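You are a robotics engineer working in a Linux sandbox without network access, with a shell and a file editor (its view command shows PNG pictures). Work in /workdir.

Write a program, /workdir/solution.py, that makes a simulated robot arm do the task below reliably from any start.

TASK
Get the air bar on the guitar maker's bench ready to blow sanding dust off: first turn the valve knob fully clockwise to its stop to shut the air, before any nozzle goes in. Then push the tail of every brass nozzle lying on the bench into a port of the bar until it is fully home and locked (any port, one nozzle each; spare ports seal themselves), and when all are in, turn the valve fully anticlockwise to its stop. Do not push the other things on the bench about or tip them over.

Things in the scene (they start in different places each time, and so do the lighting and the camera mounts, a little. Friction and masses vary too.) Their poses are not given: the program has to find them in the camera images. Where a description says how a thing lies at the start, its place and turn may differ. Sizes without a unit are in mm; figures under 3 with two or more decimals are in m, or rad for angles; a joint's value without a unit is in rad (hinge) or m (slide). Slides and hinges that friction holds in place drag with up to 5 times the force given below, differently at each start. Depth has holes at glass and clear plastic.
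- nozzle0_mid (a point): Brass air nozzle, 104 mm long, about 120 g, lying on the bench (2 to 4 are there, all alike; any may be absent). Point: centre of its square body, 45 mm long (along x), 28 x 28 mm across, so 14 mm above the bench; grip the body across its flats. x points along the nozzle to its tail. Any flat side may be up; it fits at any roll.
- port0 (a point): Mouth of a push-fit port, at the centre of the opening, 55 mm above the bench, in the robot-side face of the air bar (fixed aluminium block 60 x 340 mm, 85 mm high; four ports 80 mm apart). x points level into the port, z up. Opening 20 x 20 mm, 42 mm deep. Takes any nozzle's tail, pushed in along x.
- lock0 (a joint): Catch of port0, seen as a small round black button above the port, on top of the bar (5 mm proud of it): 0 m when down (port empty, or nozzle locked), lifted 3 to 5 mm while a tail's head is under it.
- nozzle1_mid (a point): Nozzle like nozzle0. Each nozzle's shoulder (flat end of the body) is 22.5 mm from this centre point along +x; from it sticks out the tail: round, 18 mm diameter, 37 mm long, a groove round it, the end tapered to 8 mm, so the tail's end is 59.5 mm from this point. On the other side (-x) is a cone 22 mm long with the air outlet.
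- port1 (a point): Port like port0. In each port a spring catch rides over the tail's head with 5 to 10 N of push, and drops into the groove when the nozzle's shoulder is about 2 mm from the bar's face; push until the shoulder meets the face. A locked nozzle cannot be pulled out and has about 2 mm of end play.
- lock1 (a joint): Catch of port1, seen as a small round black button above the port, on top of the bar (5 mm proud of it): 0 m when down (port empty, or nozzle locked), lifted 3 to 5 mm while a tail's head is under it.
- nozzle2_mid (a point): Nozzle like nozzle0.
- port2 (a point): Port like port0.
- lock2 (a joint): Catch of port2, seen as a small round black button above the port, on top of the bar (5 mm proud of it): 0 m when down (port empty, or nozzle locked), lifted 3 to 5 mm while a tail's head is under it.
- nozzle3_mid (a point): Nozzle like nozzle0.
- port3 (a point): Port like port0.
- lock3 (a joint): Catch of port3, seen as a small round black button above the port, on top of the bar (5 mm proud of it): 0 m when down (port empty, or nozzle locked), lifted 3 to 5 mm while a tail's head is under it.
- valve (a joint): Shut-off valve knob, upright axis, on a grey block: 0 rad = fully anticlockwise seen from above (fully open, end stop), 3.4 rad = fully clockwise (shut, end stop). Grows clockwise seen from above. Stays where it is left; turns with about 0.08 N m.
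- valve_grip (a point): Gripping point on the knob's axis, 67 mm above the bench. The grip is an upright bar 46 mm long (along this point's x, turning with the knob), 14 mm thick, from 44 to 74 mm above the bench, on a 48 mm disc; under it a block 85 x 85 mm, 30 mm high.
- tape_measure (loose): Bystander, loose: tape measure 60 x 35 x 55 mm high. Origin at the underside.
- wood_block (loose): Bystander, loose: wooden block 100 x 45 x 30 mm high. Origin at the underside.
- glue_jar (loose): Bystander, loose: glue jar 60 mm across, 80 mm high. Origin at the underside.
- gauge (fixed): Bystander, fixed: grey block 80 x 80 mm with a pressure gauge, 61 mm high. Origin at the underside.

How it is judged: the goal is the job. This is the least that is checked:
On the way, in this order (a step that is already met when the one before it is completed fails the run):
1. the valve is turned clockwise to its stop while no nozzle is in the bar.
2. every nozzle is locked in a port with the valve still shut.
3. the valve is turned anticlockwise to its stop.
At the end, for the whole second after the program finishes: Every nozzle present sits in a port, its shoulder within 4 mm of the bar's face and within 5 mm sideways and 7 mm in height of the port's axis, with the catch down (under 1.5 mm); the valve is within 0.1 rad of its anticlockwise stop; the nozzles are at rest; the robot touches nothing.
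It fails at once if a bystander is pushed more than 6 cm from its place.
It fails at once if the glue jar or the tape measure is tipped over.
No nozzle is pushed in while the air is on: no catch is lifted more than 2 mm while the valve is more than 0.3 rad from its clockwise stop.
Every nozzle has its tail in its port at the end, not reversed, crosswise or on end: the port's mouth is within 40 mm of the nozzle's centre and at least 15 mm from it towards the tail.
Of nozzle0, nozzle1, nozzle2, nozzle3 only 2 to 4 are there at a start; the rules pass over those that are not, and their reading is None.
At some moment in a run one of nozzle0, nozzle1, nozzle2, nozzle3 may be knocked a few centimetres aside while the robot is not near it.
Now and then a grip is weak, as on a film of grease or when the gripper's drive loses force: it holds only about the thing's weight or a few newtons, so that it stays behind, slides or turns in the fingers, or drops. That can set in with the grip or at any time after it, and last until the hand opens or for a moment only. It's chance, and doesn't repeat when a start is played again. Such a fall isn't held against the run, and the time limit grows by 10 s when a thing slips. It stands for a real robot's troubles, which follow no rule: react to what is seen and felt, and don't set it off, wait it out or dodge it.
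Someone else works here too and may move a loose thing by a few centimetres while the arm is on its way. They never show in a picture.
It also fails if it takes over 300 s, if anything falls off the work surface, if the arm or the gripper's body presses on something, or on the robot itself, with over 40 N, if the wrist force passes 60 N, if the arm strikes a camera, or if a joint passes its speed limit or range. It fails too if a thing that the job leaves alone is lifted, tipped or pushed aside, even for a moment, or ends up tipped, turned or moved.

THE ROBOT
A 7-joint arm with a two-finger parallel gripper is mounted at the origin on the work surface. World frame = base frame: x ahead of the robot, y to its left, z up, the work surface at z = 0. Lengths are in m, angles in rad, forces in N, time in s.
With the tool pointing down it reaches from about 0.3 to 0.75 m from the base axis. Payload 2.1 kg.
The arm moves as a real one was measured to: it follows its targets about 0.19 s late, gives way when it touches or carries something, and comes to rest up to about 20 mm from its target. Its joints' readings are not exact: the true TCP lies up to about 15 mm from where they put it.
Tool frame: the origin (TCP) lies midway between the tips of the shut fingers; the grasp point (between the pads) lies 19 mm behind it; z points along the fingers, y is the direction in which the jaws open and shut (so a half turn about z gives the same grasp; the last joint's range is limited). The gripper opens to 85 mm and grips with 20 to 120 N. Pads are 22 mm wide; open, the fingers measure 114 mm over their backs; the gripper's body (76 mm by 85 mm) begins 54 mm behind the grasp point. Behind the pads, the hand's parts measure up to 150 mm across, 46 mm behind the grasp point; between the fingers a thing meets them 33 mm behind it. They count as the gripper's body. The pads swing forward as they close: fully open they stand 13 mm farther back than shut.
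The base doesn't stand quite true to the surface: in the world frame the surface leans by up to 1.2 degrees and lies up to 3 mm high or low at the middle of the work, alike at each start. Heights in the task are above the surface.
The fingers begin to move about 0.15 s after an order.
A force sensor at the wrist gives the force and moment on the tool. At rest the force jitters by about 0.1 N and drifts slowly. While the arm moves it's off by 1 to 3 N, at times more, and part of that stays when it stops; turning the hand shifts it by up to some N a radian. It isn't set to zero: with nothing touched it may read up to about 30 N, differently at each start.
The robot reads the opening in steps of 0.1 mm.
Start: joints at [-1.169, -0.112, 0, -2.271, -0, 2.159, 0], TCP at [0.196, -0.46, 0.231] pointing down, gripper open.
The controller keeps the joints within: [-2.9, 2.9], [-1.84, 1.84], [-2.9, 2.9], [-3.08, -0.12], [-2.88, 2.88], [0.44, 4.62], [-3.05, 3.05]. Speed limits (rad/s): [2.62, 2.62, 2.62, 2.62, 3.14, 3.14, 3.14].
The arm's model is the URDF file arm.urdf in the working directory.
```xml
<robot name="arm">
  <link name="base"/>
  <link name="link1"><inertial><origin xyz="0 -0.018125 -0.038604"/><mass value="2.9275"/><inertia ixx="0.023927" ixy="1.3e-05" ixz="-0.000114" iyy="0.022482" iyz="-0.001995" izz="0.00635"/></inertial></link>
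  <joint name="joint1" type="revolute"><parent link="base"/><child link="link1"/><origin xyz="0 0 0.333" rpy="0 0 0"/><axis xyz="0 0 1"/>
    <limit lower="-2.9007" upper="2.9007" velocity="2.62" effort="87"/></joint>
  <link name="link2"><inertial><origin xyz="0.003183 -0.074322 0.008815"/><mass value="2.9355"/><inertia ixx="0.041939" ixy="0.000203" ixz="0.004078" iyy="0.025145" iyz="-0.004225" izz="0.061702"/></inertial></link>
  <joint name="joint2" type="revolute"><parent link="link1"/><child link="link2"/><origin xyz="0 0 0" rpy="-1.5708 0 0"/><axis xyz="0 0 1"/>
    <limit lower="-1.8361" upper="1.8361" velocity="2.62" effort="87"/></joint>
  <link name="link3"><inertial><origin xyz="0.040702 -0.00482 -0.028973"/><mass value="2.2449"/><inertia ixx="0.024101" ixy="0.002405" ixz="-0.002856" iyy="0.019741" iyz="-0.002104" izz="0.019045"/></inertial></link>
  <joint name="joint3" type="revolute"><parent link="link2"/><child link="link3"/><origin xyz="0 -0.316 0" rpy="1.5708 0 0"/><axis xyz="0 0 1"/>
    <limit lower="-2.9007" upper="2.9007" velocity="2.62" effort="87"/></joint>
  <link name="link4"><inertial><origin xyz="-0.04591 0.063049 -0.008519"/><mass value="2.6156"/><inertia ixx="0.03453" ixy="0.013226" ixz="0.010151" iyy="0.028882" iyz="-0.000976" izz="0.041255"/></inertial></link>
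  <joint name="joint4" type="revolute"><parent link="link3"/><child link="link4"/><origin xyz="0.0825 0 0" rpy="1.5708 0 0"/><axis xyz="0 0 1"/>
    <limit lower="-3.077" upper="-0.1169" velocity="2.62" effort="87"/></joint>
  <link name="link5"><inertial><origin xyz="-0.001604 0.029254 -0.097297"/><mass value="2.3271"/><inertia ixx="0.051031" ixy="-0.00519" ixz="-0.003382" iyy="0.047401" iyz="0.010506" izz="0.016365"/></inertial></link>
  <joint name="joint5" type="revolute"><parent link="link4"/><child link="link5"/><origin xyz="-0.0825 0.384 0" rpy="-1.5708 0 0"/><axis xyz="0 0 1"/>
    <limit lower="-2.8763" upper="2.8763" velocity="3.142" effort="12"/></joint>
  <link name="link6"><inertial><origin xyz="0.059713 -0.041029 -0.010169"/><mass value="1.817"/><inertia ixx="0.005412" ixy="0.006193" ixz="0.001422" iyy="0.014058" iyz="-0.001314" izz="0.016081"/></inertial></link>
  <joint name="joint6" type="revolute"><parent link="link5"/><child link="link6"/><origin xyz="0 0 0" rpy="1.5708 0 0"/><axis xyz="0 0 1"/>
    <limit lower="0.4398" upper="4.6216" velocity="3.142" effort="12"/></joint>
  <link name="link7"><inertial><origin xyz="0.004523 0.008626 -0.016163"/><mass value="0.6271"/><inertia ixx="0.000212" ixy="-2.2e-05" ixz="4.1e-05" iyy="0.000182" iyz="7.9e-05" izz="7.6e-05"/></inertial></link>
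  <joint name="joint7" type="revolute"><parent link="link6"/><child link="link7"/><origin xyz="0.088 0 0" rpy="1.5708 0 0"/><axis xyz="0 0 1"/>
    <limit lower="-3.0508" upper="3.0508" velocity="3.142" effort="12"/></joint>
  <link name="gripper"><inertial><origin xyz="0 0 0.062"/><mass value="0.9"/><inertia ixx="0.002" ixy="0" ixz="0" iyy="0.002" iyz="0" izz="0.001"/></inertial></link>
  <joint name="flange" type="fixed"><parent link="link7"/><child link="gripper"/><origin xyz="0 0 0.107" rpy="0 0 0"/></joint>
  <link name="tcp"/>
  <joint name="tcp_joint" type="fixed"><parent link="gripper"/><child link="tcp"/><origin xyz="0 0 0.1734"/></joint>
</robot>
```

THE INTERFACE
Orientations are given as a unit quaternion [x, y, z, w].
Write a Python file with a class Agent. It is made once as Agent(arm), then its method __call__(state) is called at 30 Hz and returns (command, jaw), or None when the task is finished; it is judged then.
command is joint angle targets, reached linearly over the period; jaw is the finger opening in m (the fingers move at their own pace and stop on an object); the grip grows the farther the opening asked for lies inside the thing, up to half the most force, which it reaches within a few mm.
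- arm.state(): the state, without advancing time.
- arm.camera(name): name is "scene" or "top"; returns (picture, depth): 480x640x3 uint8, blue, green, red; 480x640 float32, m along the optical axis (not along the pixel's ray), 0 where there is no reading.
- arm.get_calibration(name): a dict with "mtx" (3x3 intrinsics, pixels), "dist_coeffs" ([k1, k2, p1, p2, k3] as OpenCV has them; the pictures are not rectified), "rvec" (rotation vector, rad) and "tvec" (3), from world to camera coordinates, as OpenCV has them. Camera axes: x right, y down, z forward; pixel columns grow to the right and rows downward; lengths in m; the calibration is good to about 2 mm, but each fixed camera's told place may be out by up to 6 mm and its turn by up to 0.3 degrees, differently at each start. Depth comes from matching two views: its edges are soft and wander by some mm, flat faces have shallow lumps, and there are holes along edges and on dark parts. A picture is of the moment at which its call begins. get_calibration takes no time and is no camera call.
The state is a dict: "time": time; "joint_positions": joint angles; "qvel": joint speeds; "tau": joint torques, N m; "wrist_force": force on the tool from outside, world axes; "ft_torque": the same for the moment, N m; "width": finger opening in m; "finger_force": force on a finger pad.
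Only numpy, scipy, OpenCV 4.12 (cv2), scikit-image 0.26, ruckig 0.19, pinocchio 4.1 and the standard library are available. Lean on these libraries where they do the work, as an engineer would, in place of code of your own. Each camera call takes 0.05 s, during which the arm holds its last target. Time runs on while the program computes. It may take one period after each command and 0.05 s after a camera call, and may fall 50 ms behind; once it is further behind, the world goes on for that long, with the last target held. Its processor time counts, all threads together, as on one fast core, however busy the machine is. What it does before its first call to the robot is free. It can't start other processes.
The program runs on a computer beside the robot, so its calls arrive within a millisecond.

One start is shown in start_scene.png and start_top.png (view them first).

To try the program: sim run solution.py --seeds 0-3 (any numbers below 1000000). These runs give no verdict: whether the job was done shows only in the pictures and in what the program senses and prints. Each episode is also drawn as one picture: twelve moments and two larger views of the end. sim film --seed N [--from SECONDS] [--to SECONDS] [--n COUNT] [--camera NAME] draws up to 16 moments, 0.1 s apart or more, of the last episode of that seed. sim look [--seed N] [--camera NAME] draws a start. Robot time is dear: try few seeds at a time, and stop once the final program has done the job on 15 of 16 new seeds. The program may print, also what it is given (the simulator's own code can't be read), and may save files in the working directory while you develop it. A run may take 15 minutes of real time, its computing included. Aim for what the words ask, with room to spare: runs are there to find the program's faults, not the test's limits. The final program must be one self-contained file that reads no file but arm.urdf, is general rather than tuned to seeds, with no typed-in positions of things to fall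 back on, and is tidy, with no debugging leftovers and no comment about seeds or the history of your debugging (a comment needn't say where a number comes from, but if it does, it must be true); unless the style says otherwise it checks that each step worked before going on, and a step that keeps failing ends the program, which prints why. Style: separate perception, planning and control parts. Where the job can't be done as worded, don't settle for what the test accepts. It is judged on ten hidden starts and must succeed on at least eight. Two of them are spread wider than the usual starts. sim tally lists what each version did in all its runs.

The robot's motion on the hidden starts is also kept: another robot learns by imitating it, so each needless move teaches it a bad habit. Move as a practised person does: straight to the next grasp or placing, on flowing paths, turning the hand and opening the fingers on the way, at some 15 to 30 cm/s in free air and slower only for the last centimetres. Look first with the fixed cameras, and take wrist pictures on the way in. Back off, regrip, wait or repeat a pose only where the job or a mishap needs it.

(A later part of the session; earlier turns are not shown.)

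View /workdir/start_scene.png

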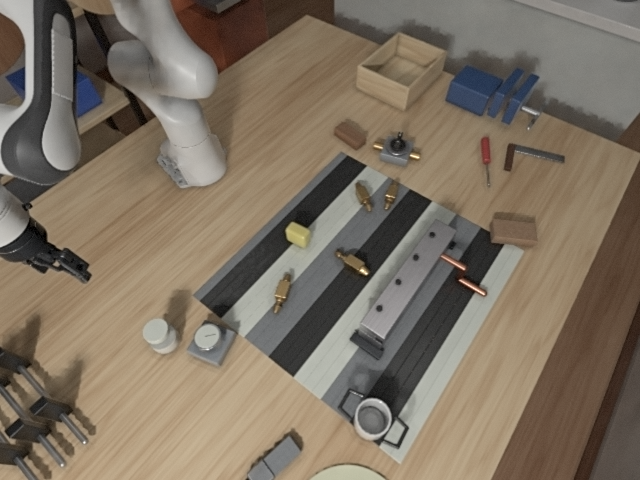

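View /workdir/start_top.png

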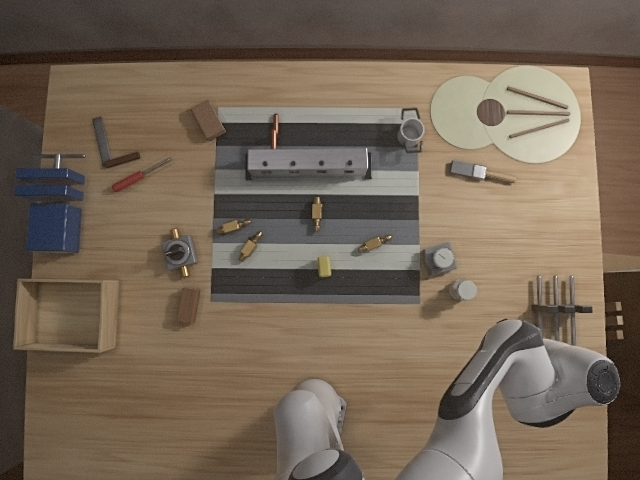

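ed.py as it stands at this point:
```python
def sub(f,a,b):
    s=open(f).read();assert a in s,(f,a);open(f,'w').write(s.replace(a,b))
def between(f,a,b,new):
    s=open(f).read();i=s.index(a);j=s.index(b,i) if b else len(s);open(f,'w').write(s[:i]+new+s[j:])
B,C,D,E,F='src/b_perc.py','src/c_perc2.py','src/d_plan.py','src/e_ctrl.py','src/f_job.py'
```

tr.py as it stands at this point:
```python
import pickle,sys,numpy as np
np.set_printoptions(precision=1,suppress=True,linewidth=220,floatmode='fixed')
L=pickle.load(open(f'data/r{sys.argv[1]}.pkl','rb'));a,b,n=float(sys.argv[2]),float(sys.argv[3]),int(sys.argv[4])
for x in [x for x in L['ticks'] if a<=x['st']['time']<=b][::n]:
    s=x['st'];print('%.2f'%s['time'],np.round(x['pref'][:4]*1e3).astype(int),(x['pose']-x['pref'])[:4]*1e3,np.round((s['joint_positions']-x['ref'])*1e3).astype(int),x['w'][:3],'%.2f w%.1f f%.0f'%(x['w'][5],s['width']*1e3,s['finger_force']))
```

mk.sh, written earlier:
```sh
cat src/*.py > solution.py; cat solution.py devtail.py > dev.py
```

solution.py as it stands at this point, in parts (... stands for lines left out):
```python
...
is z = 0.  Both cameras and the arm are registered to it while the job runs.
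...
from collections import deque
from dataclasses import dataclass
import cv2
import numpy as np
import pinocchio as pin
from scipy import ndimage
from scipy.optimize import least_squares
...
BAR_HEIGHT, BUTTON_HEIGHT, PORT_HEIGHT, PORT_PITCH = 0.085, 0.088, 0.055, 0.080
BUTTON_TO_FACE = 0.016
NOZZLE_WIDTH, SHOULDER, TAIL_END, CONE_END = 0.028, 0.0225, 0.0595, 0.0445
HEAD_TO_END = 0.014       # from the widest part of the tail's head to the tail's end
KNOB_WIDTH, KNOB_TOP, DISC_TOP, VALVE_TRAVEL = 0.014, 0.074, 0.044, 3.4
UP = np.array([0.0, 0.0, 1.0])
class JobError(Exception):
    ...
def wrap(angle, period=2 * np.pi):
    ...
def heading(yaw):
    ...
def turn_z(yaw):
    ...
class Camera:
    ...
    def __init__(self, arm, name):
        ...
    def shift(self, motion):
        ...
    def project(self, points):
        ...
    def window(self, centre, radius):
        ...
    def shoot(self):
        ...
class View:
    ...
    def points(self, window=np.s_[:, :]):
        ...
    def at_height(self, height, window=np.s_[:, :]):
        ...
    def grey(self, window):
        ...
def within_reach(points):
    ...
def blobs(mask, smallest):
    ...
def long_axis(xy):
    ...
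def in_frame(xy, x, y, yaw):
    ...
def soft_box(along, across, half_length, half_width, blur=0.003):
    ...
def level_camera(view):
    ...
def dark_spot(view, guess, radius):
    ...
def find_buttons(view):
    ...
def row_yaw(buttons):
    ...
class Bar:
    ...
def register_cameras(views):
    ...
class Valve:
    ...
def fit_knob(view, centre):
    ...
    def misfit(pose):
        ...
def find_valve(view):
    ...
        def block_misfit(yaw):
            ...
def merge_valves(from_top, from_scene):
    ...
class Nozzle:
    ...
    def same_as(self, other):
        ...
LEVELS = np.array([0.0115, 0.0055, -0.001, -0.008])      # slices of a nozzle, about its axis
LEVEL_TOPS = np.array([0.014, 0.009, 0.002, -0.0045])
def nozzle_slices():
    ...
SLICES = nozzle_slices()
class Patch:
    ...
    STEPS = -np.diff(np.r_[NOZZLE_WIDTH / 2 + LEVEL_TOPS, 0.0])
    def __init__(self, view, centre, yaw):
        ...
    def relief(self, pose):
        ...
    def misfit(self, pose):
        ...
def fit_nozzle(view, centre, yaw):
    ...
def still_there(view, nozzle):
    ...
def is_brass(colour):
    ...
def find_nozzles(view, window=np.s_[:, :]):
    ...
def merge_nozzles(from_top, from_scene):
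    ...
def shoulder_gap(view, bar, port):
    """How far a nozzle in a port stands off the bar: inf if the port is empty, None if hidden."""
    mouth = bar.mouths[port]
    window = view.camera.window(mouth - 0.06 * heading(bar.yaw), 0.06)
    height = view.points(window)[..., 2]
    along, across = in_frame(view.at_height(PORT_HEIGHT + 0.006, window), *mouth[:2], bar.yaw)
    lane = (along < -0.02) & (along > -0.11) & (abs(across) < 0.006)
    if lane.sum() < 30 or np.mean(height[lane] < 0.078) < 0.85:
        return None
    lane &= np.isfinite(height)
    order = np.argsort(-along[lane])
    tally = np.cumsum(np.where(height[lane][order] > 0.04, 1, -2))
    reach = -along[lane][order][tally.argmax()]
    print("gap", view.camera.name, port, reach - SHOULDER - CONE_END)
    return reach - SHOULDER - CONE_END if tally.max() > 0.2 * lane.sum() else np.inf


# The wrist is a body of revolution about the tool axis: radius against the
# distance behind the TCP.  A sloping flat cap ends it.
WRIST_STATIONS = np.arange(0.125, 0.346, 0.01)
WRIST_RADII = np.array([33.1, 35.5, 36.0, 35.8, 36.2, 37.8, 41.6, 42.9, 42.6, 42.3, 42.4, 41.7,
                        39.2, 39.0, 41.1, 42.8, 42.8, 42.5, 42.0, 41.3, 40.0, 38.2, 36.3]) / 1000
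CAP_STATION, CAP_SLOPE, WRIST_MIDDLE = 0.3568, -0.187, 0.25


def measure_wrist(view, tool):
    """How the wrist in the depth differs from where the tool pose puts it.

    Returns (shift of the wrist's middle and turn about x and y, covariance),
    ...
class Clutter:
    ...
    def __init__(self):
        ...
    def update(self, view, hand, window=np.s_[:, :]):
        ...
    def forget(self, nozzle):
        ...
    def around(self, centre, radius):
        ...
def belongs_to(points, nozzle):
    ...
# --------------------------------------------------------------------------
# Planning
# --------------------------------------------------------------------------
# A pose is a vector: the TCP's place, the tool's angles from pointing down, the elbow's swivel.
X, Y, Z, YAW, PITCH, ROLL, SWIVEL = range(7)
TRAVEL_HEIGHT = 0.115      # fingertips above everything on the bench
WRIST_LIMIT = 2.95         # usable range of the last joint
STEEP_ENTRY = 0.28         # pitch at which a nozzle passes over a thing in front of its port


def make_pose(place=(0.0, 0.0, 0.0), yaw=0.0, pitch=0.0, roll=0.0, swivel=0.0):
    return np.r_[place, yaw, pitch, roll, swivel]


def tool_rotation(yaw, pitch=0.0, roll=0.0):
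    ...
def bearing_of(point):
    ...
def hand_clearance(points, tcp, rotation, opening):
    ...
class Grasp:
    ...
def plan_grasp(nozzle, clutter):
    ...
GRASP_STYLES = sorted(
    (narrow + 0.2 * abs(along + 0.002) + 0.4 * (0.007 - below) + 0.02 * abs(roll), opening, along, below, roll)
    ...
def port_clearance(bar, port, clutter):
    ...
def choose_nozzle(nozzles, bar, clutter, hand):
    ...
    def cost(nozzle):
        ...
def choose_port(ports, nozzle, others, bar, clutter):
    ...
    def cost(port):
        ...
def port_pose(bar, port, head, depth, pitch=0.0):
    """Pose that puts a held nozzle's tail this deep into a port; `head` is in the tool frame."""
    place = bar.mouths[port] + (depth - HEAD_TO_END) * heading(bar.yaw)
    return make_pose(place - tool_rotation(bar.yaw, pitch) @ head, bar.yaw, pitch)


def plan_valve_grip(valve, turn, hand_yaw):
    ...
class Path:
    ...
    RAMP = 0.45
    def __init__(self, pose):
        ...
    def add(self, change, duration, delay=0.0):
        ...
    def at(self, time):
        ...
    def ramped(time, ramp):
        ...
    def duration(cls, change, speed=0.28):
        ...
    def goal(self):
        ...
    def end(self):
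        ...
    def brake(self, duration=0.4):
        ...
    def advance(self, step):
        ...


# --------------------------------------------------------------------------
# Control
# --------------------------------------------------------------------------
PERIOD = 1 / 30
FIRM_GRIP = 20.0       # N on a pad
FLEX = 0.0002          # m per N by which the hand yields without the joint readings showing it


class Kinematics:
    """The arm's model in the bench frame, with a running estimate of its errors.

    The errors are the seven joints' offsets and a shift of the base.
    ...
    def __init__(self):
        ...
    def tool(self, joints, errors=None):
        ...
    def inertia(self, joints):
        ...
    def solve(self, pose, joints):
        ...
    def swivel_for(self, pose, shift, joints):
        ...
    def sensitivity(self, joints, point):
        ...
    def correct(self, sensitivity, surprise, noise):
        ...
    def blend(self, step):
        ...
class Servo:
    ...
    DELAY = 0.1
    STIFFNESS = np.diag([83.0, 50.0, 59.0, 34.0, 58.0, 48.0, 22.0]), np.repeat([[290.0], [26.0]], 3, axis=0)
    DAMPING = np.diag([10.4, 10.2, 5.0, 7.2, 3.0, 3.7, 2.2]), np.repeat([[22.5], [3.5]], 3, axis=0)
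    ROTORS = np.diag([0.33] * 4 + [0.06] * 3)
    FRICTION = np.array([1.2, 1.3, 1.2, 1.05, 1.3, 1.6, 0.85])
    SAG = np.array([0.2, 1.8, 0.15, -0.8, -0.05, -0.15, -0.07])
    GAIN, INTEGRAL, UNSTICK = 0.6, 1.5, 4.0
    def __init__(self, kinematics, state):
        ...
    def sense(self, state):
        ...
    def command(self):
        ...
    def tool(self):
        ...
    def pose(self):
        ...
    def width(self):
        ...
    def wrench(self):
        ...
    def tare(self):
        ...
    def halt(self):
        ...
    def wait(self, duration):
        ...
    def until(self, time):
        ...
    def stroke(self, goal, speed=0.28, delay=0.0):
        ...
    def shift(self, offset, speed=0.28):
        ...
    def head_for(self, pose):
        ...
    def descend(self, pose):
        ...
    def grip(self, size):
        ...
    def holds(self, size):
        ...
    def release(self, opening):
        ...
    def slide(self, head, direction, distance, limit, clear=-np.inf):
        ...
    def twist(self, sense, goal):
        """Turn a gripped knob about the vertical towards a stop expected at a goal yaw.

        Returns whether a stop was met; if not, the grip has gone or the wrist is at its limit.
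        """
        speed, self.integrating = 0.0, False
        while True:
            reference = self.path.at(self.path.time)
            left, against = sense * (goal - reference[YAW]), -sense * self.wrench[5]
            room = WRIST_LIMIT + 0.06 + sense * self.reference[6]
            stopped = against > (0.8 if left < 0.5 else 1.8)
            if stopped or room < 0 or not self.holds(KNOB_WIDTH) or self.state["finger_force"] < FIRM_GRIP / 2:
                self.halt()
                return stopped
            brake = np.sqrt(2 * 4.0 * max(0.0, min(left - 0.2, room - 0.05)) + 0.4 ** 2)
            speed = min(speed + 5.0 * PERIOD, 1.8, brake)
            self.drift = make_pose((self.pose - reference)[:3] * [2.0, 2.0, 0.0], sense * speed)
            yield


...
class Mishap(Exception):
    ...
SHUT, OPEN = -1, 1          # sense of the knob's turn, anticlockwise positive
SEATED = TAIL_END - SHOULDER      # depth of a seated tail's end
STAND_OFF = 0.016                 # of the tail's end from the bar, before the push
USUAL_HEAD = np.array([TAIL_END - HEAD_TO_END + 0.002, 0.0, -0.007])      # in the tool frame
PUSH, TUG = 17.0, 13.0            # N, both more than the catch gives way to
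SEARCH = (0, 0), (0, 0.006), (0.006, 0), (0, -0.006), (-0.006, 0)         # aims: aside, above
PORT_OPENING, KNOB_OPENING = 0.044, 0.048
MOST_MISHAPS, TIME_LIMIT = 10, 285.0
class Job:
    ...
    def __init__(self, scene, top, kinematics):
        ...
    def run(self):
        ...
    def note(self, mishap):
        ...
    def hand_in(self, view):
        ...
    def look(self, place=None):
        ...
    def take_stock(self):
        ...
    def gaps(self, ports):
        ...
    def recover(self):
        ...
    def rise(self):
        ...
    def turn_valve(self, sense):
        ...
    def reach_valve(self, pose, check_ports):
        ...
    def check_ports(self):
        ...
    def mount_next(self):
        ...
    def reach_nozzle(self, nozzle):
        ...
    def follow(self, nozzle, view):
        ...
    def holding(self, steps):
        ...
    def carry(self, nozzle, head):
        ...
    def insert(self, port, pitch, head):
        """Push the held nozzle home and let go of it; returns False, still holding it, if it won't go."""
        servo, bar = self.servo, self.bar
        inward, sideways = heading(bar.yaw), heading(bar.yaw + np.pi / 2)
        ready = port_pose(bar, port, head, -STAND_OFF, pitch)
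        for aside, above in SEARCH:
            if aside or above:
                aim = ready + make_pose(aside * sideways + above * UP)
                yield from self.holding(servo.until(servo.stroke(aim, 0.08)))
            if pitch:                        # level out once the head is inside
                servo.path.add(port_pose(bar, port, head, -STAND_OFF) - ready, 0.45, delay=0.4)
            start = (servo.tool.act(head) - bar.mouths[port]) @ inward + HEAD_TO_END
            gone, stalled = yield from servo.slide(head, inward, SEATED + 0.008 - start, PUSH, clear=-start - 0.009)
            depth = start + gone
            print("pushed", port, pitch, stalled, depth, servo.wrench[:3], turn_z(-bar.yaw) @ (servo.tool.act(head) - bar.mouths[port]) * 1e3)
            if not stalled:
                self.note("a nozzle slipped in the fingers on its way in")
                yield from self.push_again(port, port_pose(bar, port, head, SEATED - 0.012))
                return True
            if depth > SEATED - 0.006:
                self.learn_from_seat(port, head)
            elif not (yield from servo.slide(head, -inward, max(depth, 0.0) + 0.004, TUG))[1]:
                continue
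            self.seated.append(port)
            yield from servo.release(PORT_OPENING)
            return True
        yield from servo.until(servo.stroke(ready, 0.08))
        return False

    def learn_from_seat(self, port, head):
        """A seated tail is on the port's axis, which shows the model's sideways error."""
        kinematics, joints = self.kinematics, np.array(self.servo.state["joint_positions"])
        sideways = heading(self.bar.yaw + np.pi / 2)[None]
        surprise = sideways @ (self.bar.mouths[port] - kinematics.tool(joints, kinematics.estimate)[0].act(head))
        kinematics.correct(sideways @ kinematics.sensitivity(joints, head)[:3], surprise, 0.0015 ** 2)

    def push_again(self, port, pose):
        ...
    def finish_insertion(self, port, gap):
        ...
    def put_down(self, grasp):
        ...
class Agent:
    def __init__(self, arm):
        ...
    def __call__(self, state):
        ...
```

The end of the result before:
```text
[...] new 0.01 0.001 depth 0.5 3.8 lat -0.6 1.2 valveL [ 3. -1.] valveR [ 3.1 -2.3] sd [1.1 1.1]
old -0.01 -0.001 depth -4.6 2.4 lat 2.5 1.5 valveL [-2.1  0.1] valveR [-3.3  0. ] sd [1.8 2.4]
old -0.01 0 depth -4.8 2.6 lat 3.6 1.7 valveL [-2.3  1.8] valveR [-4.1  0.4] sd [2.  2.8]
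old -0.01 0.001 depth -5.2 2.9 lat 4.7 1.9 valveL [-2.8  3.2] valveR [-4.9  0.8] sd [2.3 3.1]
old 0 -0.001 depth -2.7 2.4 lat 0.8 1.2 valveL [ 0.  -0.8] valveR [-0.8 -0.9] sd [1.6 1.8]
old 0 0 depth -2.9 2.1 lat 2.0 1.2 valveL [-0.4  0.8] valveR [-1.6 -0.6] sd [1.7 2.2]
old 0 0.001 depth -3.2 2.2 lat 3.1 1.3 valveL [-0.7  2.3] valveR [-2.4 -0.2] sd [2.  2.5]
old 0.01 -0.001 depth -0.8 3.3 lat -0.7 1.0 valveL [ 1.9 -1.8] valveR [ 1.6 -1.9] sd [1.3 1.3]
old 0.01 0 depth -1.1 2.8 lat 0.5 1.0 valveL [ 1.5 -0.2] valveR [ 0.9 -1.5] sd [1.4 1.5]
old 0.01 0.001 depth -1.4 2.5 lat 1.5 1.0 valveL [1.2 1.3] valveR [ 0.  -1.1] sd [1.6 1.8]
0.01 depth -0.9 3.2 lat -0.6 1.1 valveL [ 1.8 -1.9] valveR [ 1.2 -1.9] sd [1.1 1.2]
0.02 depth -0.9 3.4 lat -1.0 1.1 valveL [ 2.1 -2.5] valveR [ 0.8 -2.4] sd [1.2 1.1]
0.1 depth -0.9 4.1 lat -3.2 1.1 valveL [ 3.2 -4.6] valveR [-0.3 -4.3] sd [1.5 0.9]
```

```bash
cd /workdir; python3 - <<'X'
from ed import *
import numpy as np
r=np.array([33.1, 35.5, 36.0, 35.8, 36.2, 37.8, 41.6, 42.9, 42.6, 42.3, 42.4, 41.7,39.2, 39.0, 41.1, 42.8, 42.8, 42.5, 42.0, 41.3, 40.0, 38.2, 36.3])-9*(np.arange(.125,.346,.01)-.25)-.3
f=lambda a:', '.join('%.1f'%x for x in a)
between(C,"WRIST_RADII =","CAP_STATION, CAP",f"WRIST_RADII = np.array([{f(r[:12])},\n                        {f(r[12:])}]) / 1000\n")
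sub(E,"FLEX = 0.0002","FLEX = 0.0001")
sub(E,"        speed, self.integrating = 0.0, False\n","        speed, drag, self.integrating = 0.0, 0.5, False\n")
sub(E,"            stopped = against > (0.8 if left < 0.5 else 1.8)\n","            stopped = against - drag > (0.5 if left < 0.5 else 1.3)\n            drag += (against - drag) * PERIOD / 0.6          # friction and the sensor's shifting zero\n")
sub(D,"STEEP_ENTRY = 0.28","STEEP_ENTRY = 0.24")
between(D,"    place = bar.mouths[port] + (depth","\n\n\n",'''    rotation = tool_rotation(bar.yaw, pitch)
    return make_pose(bar.mouths[port] + rotation @ ([depth - HEAD_TO_END, 0.0, 0.0] - head), bar.yaw, pitch)''')
between(F,"            if pitch:    ","            if not stalled:",'''            depth, stalled = yield from self.push(port, pitch, head)
            print("pushed", port, pitch, stalled, depth, servo.wrench[:3], turn_z(-bar.yaw) @ (servo.tool.act(head) - bar.mouths[port]) * 1e3)
''')
sub(F,"servo.slide(head, -inward, max(depth","servo.slide(head, -servo.tool.rotation[:, 0], max(depth")
sub(F,"        inward, sideways = heading(bar.yaw), heading(bar.yaw + np.pi / 2)\n        ready","        sideways = heading(bar.yaw + np.pi / 2)\n        ready")
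sub(F,"    def learn_from_seat",'''    def push(self, port, pitch, head):
        """One push from the stand-off; returns how deep the tail got and whether the hand stalled."""
        servo, bar = self.servo, self.bar
        inward = heading(bar.yaw)

        def depth():
            return (servo.tool.act(head) - bar.mouths[port]) @ inward + HEAD_TO_END

        if pitch:                            # head in first, then level out about it
            start, slope = depth(), tool_rotation(bar.yaw, pitch)[:, 0]
            gone, stalled = yield from servo.slide(head, slope, HEAD_TO_END - start, PUSH, clear=-start - 0.009)
            if stalled:
                return start + gone, True
            servo.path.add(port_pose(bar, port, head, HEAD_TO_END) - port_pose(bar, port, head, HEAD_TO_END, pitch), 0.7)
            yield from servo.wait(0.3)
        start = depth()
        gone, stalled = yield from servo.slide(head, inward, SEATED + 0.008 - start, PUSH, clear=-start - 0.009)
        return start + gone, stalled

    def learn_from_seat''')
X
sh mk.sh; sim run dev.py --seeds 14-14 | grep -v " wrist \| still ";sim run dev.py --seeds 36-41 | grep -v " wrist \| still "
```

```text
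seed 14: ran (43.45 s, 0.42 s of it while the program computed)
  peaks (forces smoothed over 0.04 s; joint_speed as a share of its limit): {'wrist_N': 23.07, 'joint_speed': 0.75}
  printed:
    6.53 valve [0.428 0.4   0.052 1.617 0.    0.    0.   ] 0 True 1.536 -1.542 0.013
    10.37 grasp [ 0.554 -0.114  0.007 -0.983  0.     0.     0.   ] 0.056 0.03407 head [47.467  0.    -5.84 ]
    13.35 pushed 0 0 True 0.03555 [-18.111  -0.624   6.908] [23.356  0.465 -1.635]
    16.18 grasp [ 0.436 -0.02   0.007 -1.641  0.     0.     0.   ] 0.056 0.04531 head [48.446  0.    -6.081]
    19.50 pushed 1 0 True 0.03333 [-19.104  -0.367   9.459] [21.233  0.333 -1.069]
    22.85 grasp [ 0.492  0.148  0.007 -2.659  0.     0.     0.   ] 0.056 0.01852 head [48.759 -0.    -5.451]
    26.77 pushed 3 0 True 0.03719 [-17.46   -0.43    6.402] [24.928  2.475 -1.993]
    30.43 grasp [ 0.355 -0.271  0.007 -3.343  0.     0.15   0.   ] 0.048 0.01018 head [47.151  0.    -5.481]
    35.05 pushed 2 0.24 True 0.03544 [-18.469  -1.438   7.044] [23.289 -1.464 -2.862]
    37.00 gap top 0 -0.0006411
    37.00 gap top 1 -0.004925
    37.00 gap top 3 -0.002697
    37.00 gap top 2 -0.0008927
    40.95 valve [0.428 0.4   0.052 0.076 0.    0.    0.   ] 0 True 3.4 3.417 0.01277
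    42.08 Done: all nozzles are locked in and the air is on.
    log 8 [ 5.212  6.423  9.318 -5.042 32.258 -8.126  9.283 -2.966  2.502  2.893]
seed 14 drawn, picture: /workdir/pics/film_47_14.png
1 run
seed 36: ran (27.37 s, 0.28 s of it while the program computed)
  peaks (forces smoothed over 0.04 s; joint_speed as a share of its limit): {'wrist_N': 21.7, 'joint_speed': 0.75}
  printed:
    4.56 valve [ 0.527 -0.282  0.052 -1.228  0.     0.     0.   ] 0 True 1.292 -1.312 0.01288
    9.22 grasp [ 0.565 -0.035  0.007  2.606  0.     0.     0.   ] 0.056 0.03251 head [47.767 -0.    -5.069]
    13.01 pushed 2 0 True 0.0356 [-17.641  -0.029   7.825] [23.36  -2.274 -1.929]
    15.81 grasp [ 0.47  -0.168  0.007  1.678  0.     0.     0.   ] 0.056 0.05419 head [47.52 -0.   -5.58]
    19.12 pushed 0 0 True 0.03704 [-17.112   0.866   6.472] [24.758  0.074 -1.255]
    20.91 gap top 2 -0.002908
    20.91 gap scene 0 -0.005037
    24.94 valve [ 0.527 -0.282  0.052 -2.539  0.     0.     0.   ] 0 True 3.4 3.429 0.01288
    26.07 Done: all nozzles are locked in and the air is on.
    log 10 [ -5.736   4.546  13.069  -3.932  26.419 -14.497  -5.106   0.369   1.109  -0.2  ]
seed 37: ran (33.86 s, 0.29 s of it while the program computed)
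  peaks (forces smoothed over 0.04 s; joint_speed as a share of its limit): {'wrist_N': 22.68, 'joint_speed': 0.7}
  printed:
    4.69 valve [ 0.375 -0.409  0.052  0.986  0.     0.     0.   ] 0 True 2.146 -2.151 0.013
    8.72 grasp [ 0.496 -0.063  0.007  2.78   0.     0.     0.   ] 0.056 0.04372 head [48.634 -0.    -5.472]
    12.61 pushed 2 0 True 0.03774 [-18.603  -0.707   9.25 ] [25.601 -1.008 -2.078]
    15.76 grasp [0.492 0.095 0.007 2.459 0.    0.    0.   ] 0.056 0.01558 head [46.878 -0.    -5.366]
    19.51 pushed 3 0 True 0.03716 [-18.583  -1.043   9.942] [25.022 -0.516 -1.514]
    22.12 grasp [0.465 0.19  0.007 0.341 0.    0.    0.   ] 0.056 0.0619 head [45.858  0.    -4.675]
    25.71 pushed 1 0 True 0.03511 [-18.573   0.183   8.89 ] [22.963 -0.325 -1.207]
    27.43 gap top 2 0.001351
    27.43 gap top 3 0.0005753
    27.43 gap top 1 -0.000992
    31.38 valve [ 0.375 -0.409  0.052 -1.165  0.     0.     0.497] 0.214 True 3.4 3.418 0.01288
    32.51 Done: all nozzles are locked in and the air is on.
    log 12 [  1.724   6.614   7.981  -0.825  26.096 -14.857  -3.879   4.606   1.711  -2.587]
seed 38: ran (27.38 s, 0.4 s of it while the program computed)
  peaks (forces smoothed over 0.04 s; joint_speed as a share of its limit): {'wrist_N': 23.28, 'joint_speed': 0.61}; upsets: ['nozzle1 was moved 34 mm at 2.0 s']
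  printed:
    6.53 valve [0.476 0.403 0.052 0.946 0.    0.    0.   ] 0 True 1.526 -1.509 0.01277
    7.80 followed Nozzle(centre=([0.428, 0.053, 0.014]), yaw=(-1.064103769322804), misfit=(0.003473855524671053)) Nozzle(centre=([0.432, 0.02 , 0.014]), yaw=(-1.0819145091127425), misfit=(0.002339813422352886))
    9.75 grasp [ 0.431  0.021  0.007 -1.082  0.     0.     0.   ] 0.056 0.01849 head [47.666  0.    -5.392]
    12.73 pushed 2 0 True 0.03362 [-17.98   -0.628   7.932] [21.414  0.812 -1.708]
    15.57 grasp [ 0.445 -0.153  0.007 -1.13   0.     0.     0.   ] 0.056 0.06662 head [46.689  0.    -5.4  ]
    18.55 pushed 0 0 True 0.03391 [-17.794  -0.152   7.859] [21.686  0.426 -1.432]
    20.97 gap top 2 -0.001577
    20.97 gap top 0 -0.003335
    24.95 valve [ 0.476  0.403  0.052 -0.563  0.     0.     0.   ] 0 True 3.4 3.436 0.01288
    26.08 Done: all nozzles are locked in and the air is on.
    log 9 [ 2.583  5.698  9.999 -8.167 25.499 -5.841  3.875  1.254 -3.567  0.072]
seed 39: ran (30.52 s, 0.34 s of it while the program computed)
  peaks (forces smoothed over 0.04 s; joint_speed as a share of its limit): {'wrist_N': 23.06, 'joint_speed': 0.72}
  printed:
    7.04 valve [0.53  0.437 0.052 1.612 0.    0.    0.   ] 0 True 1.992 -2.016 0.01288
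    10.64 grasp [ 0.5   -0.053  0.007 -2.413  0.     0.15   0.   ] 0.042 0.01223 head [47.099  0.    -6.236]
    14.39 pushed 1 0 True 0.03885 [-19.338   1.961   9.316] [26.791  0.829 -3.592]
    17.59 grasp [ 0.388 -0.308  0.007 -2.522  0.     0.     0.   ] 0.056 0.04633 head [48.377  0.    -5.526]
    21.38 pushed 0 0 True 0.03969 [-18.981   2.563  11.004] [27.598  1.006 -1.8  ]
    24.09 gap top 1 -0.003221
    24.09 gap top 0 -0.00722
    28.04 valve [ 0.53   0.437  0.052 -0.404  0.     0.     0.   ] 0 True 3.4 3.419 0.01288
    29.18 Done: all nozzles are locked in and the air is on.
    log 11 [ 2.471  5.058 11.308 -8.231 26.58  -3.595 13.345  3.28  -1.732  1.628]
seed 40: ran (29.37 s, 0.26 s of it while the program computed)
  peaks (forces smoothed over 0.04 s; joint_speed as a share of its limit): {'wrist_N': 23.82, 'joint_speed': 0.78}; upsets: ['nozzle3 knocked at 22.7 s']
  printed:
    6.44 valve [0.426 0.283 0.052 1.825 0.    0.    0.   ] 0 True 2.265 -2.27 0.01288
    9.54 grasp [0.565 0.3   0.007 1.757 0.    0.    0.   ] 0.056 0.02408 head [48.153 -0.    -6.15 ]
    12.99 pushed 3 0 True 0.036 [-19.421   2.332   8.626] [23.952  0.799 -1.705]
    17.46 grasp [ 0.446 -0.01   0.007  2.543  0.    -0.3    0.   ] 0.048 0.01191 head [46.898 -0.    -0.232]
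    21.27 pushed 1 0 True 0.03553 [-17.059   2.083   5.27 ] [23.247 -2.613 -5.017]
    22.99 gap top 3 -0.004094
    22.99 gap top 1 -0.0007672
    26.94 valve [ 0.426  0.283  0.052 -0.445  0.     0.     0.   ] 0 True 3.4 3.425 0.01277
    28.07 Done: all nozzles are locked in and the air is on.
    log 13 [ 9.164  4.459  5.994 -9.85  38.493 -5.539 -0.379  0.228 -1.358 -0.188]
seed 41: ran (42.53 s, 0.42 s of it while the program computed)
  peaks (forces smoothed over 0.04 s; joint_speed as a share of its limit): {'wrist_N': 24.33, 'joint_speed': 0.7}; upsets: ['nozzle0 was moved 15 mm at 1.8 s']
  printed:
    6.97 valve [0.568 0.393 0.052 1.223 0.    0.    0.   ] 0 True 1.663 -1.746 0.01311
    10.87 grasp [0.472 0.304 0.007 3.208 0.    0.    0.   ] 0.056 0.04219 head [48.085 -0.    -5.353]
    15.02 pushed 3 0 True 0.04118 [-18.639  -0.326   8.4  ] [29.038  1.408 -0.015]
    17.45 grasp [0.461 0.162 0.007 0.128 0.    0.    0.   ] 0.056 0.08717 head [45.828  0.    -5.103]
    20.33 pushed 2 0 True 0.03402 [-19.377  -1.38    9.628] [21.959  1.069 -1.132]
    23.43 grasp [ 0.445 -0.203  0.007  0.168  0.     0.     0.   ] 0.056 0.04945 head [46.175 -0.    -5.398]
    26.48 pushed 0 0 True 0.03601 [-18.205  -0.753   7.711] [23.831  0.868 -1.454]
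    28.05 followed Nozzle(centre=([ 0.514, -0.081,  0.014]), yaw=(-2.9427708533411083), misfit=(0.004324749094668203)) Nozzle(centre=([ 0.514, -0.095,  0.014]), yaw=(-2.966548643646011), misfit=(0.0023905464520483756))
    29.98 grasp [ 0.516 -0.095  0.007 -2.967  0.     0.     0.   ] 0.056 0.06267 head [48.404 -0.    -5.629]
    34.07 pushed 1 0 True 0.03947 [-18.275  -1.179   8.39 ] [27.299  0.825 -1.413]
    35.95 gap top 3 -0.002119
    35.95 gap top 2 0.001167
    35.95 gap top 0 0.003752
    35.95 gap top 1 -0.004834
    40.03 valve [ 0.568  0.393  0.052 -0.523  0.     0.     0.   ] 0 True 3.4 3.471 0.01277
    41.17 Done: all nozzles are locked in and the air is on.
    log 14 [ 4.57   1.559  8.405 -9.525 37.852 -6.838 11.043  0.008 -0.621  2.268]
seed 36 drawn, picture: /workdir/pics/film_53_36.png
seed 37 drawn, picture: /workdir/pics/film_53_37.png
seed 38 drawn, picture: /workdir/pics/film_53_38.png
seed 39 drawn, picture: /workdir/pics/film_53_39.png
seed 40 drawn, picture: /workdir/pics/film_53_40.png
seed 41 drawn, picture: /workdir/pics/film_53_41.png
6 run
```

View /workdir/pics/film_53_40.png

```bash
cd /workdir; python3 tr.py 14 38.6 41.2 2 | tail -26; python3 - <<'E'
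import pickle,numpy as np
for k in range(8,15):
    m=pickle.load(open(f'data/r{k}.pkl','rb'))['msgs'];print([' '.join(x.split()[2:]) for x in m if ' still ' in x])
E
```

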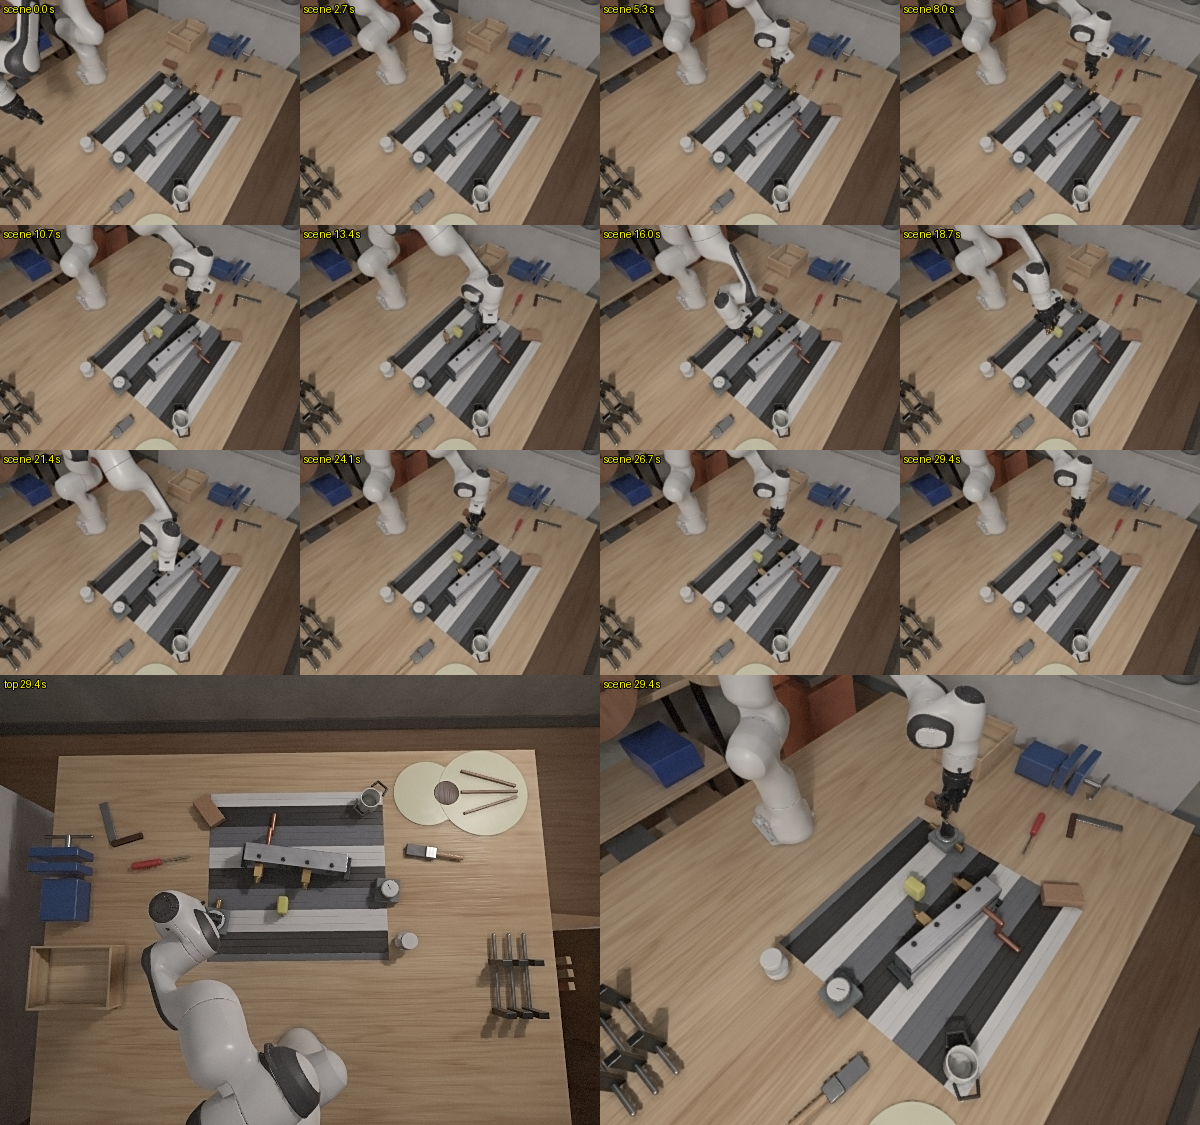

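```text
39.47 [ 568  391   52 2777] [  0.6   0.2   0.7 -48.5] [ 1 -1 -1 -1  1  2 48] [ 5.3  3.8 -1.8] -0.33 w12.8 f58
39.53 [ 568  391   52 2803] [  0.5   0.2   0.7 -48.9] [ 1 -1 -1 -1  1  2 48] [ 5.6  3.6 -1.6] -0.34 w12.8 f58
39.60 [ 568  391   52 2830] [  0.5   0.2   0.7 -49.1] [ 1 -1 -1 -1  1  2 48] [ 5.1  3.5 -1.5] -0.33 w12.8 f58
39.67 [ 568  391   52 2857] [  0.4   0.2   0.7 -49.1] [ 1 -2 -1 -1  1  2 48] [ 5.2  3.2 -1.6] -0.34 w12.8 f58
39.73 [ 568  391   52 2883] [  0.4   0.3   0.7 -49.0] [ 1 -2 -1 -1  1  2 48] [ 4.8  3.7 -1.2] -0.33 w12.8 f58
39.80 [ 568  391   52 2910] [  0.3   0.3   0.7 -48.9] [ 1 -2 -1 -2  1  3 48] [ 4.5  3.8 -1.8] -0.34 w12.8 f58
39.87 [ 568  391   52 2937] [  0.3   0.3   0.7 -48.9] [ 1 -2 -1 -2  1  3 48] [ 4.5  3.0 -1.6] -0.33 w12.8 f58
39.93 [ 568  392   52 2963] [  0.3   0.3   0.7 -48.9] [ 1 -2 -1 -2  1  3 48] [ 4.7  3.2 -1.3] -0.33 w12.8 f58
40.00 [ 568  392   52 2990] [  0.3   0.3   0.8 -50.5] [ 1 -2 -1 -2  1  3 50] [ 4.7  2.7 -1.0] -0.72 w12.8 f58
40.07 [ 568  392   53 2948] [0.0 0.0 0.0 6.0] [ 0 -2 -1 -4  2  5 -7] [ 4.3  2.1 -0.5] -1.37 w12.8 f59
40.13 [ 568  392   53 2948] [ 0.0  0.1  0.1 12.9] [  0  -2  -1  -4   2   5 -15] [ 3.2  1.4 -0.6] -1.40 w12.8 f60
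40.20 [ 568  392   53 2948] [ 0.0  0.0 -0.0 -6.7] [ 0 -2 -1 -4  3  5  4] [ 3.3  0.6 -1.0] -0.07 w14.1 f2
40.27 [ 568  392   53 2948] [-0.6 -0.0 -0.4 -8.2] [ 0 -1  0 -4  3  4  6] [1.1 1.0 1.0] -0.04 w23.6 f0
40.33 [ 568  392   53 2948] [-0.9  0.3 -0.4 -7.6] [ 0 -1  0 -4  3  3  6] [1.1 1.1 0.9] -0.04 w33.5 f0
40.40 [ 568  392   53 2948] [-0.9  0.3 -0.8 -5.7] [ 0 -1  0 -4  3  4  4] [1.3 1.1 0.9] -0.04 w38.0 f0
40.47 [ 568  392   55 2948] [-0.8  0.3 -3.0 -4.4] [ 0  3  0 -4  3  8  3] [0.9 0.9 0.5] -0.03 w38.0 f0
40.53 [ 568  392   61 2948] [-0.5  0.6 -7.2 -4.4] [ 0 10  0 -3  3 14  3] [ 0.7  0.8 -0.3] -0.03 w38.0 f0
40.60 [ 568  392   69 2948] [ -0.2   0.8 -11.6  -4.3] [ 0 19  0 -1  3 20  3] [ 0.7  0.4 -0.8] -0.05 w38.0 f0
40.67 [ 568  392   80 2948] [  0.2   1.2 -15.0  -4.2] [ 0 25  0  0  3 26  3] [ 1.3 -0.1 -0.6] -0.04 w38.0 f0
40.73 [ 568  392   91 2948] [  0.4   1.4 -16.3  -4.0] [ 1 26  0 -1  3 29  3] [1.1 1.5 0.4] -0.03 w38.0 f0
40.80 [ 568  392  102 2948] [  0.2   1.3 -14.9  -3.9] [ 1 23  0 -2  2 26  3] [1.6 1.4 1.2] -0.04 w38.0 f0
40.87 [ 568  392  109 2948] [ -0.3   1.1 -11.5  -3.7] [ 1 17  0 -3  2 19  3] [1.1 0.8 1.2] -0.04 w38.0 f0
40.93 [ 568  392  113 2948] [-1.0  0.7 -7.4 -3.6] [ 1 10  0 -2  2 10  3] [1.7 1.2 2.7] -0.04 w38.0 f0
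41.00 [ 568  392  115 2948] [-1.5  0.3 -3.7 -3.5] [ 1  4  0 -2  2  2  3] [1.2 1.1 2.0] -0.03 w38.0 f0
41.07 [ 568  392  115 2948] [-1.7  0.2 -1.5 -3.5] [ 1  1  0 -2  2 -1  3] [0.7 0.7 1.6] -0.06 w38.0 f0
41.13 [ 568  392  115 2948] [-1.6  0.3 -1.1 -3.5] [ 1  0  0 -2  2 -1  3] [1.4 1.0 0.5] -0.02 w38.0 f0
['0.994 0.003959', '0.994 0.004283', '0.9962 0.003482', '0.7203 0.004176', '0.72 0.003847', '0.9941 0.003339', '0.9881 0.003905']
['0.996 0.01627', '0.9961 0.003367', '0.997 0.003735', '0.997 0.004204']
['0.5601 0.004082', '0.9968 0.003835', '1 0.003554', '0.9971 0.003573']
['0.9931 0.003333', '0.9931 0.003384', '0.9945 0.003431', '0.989 0.004557']
['0.9932 0.003351', '0.6599 0.003949', '0.9958 0.00427', '0.327 0.004221']
['1 0.004874', '0.9857 0.004437', '0.9925 0.004986', '0.9963 0.00502']
['1 0.003503', '0.9893 0.00411', '1 0.004713', '1 0.003943', '0.9944 0.002767', '0.9972 0.003115', '0.9904 0.01523', '0.8625 0.00328']
```

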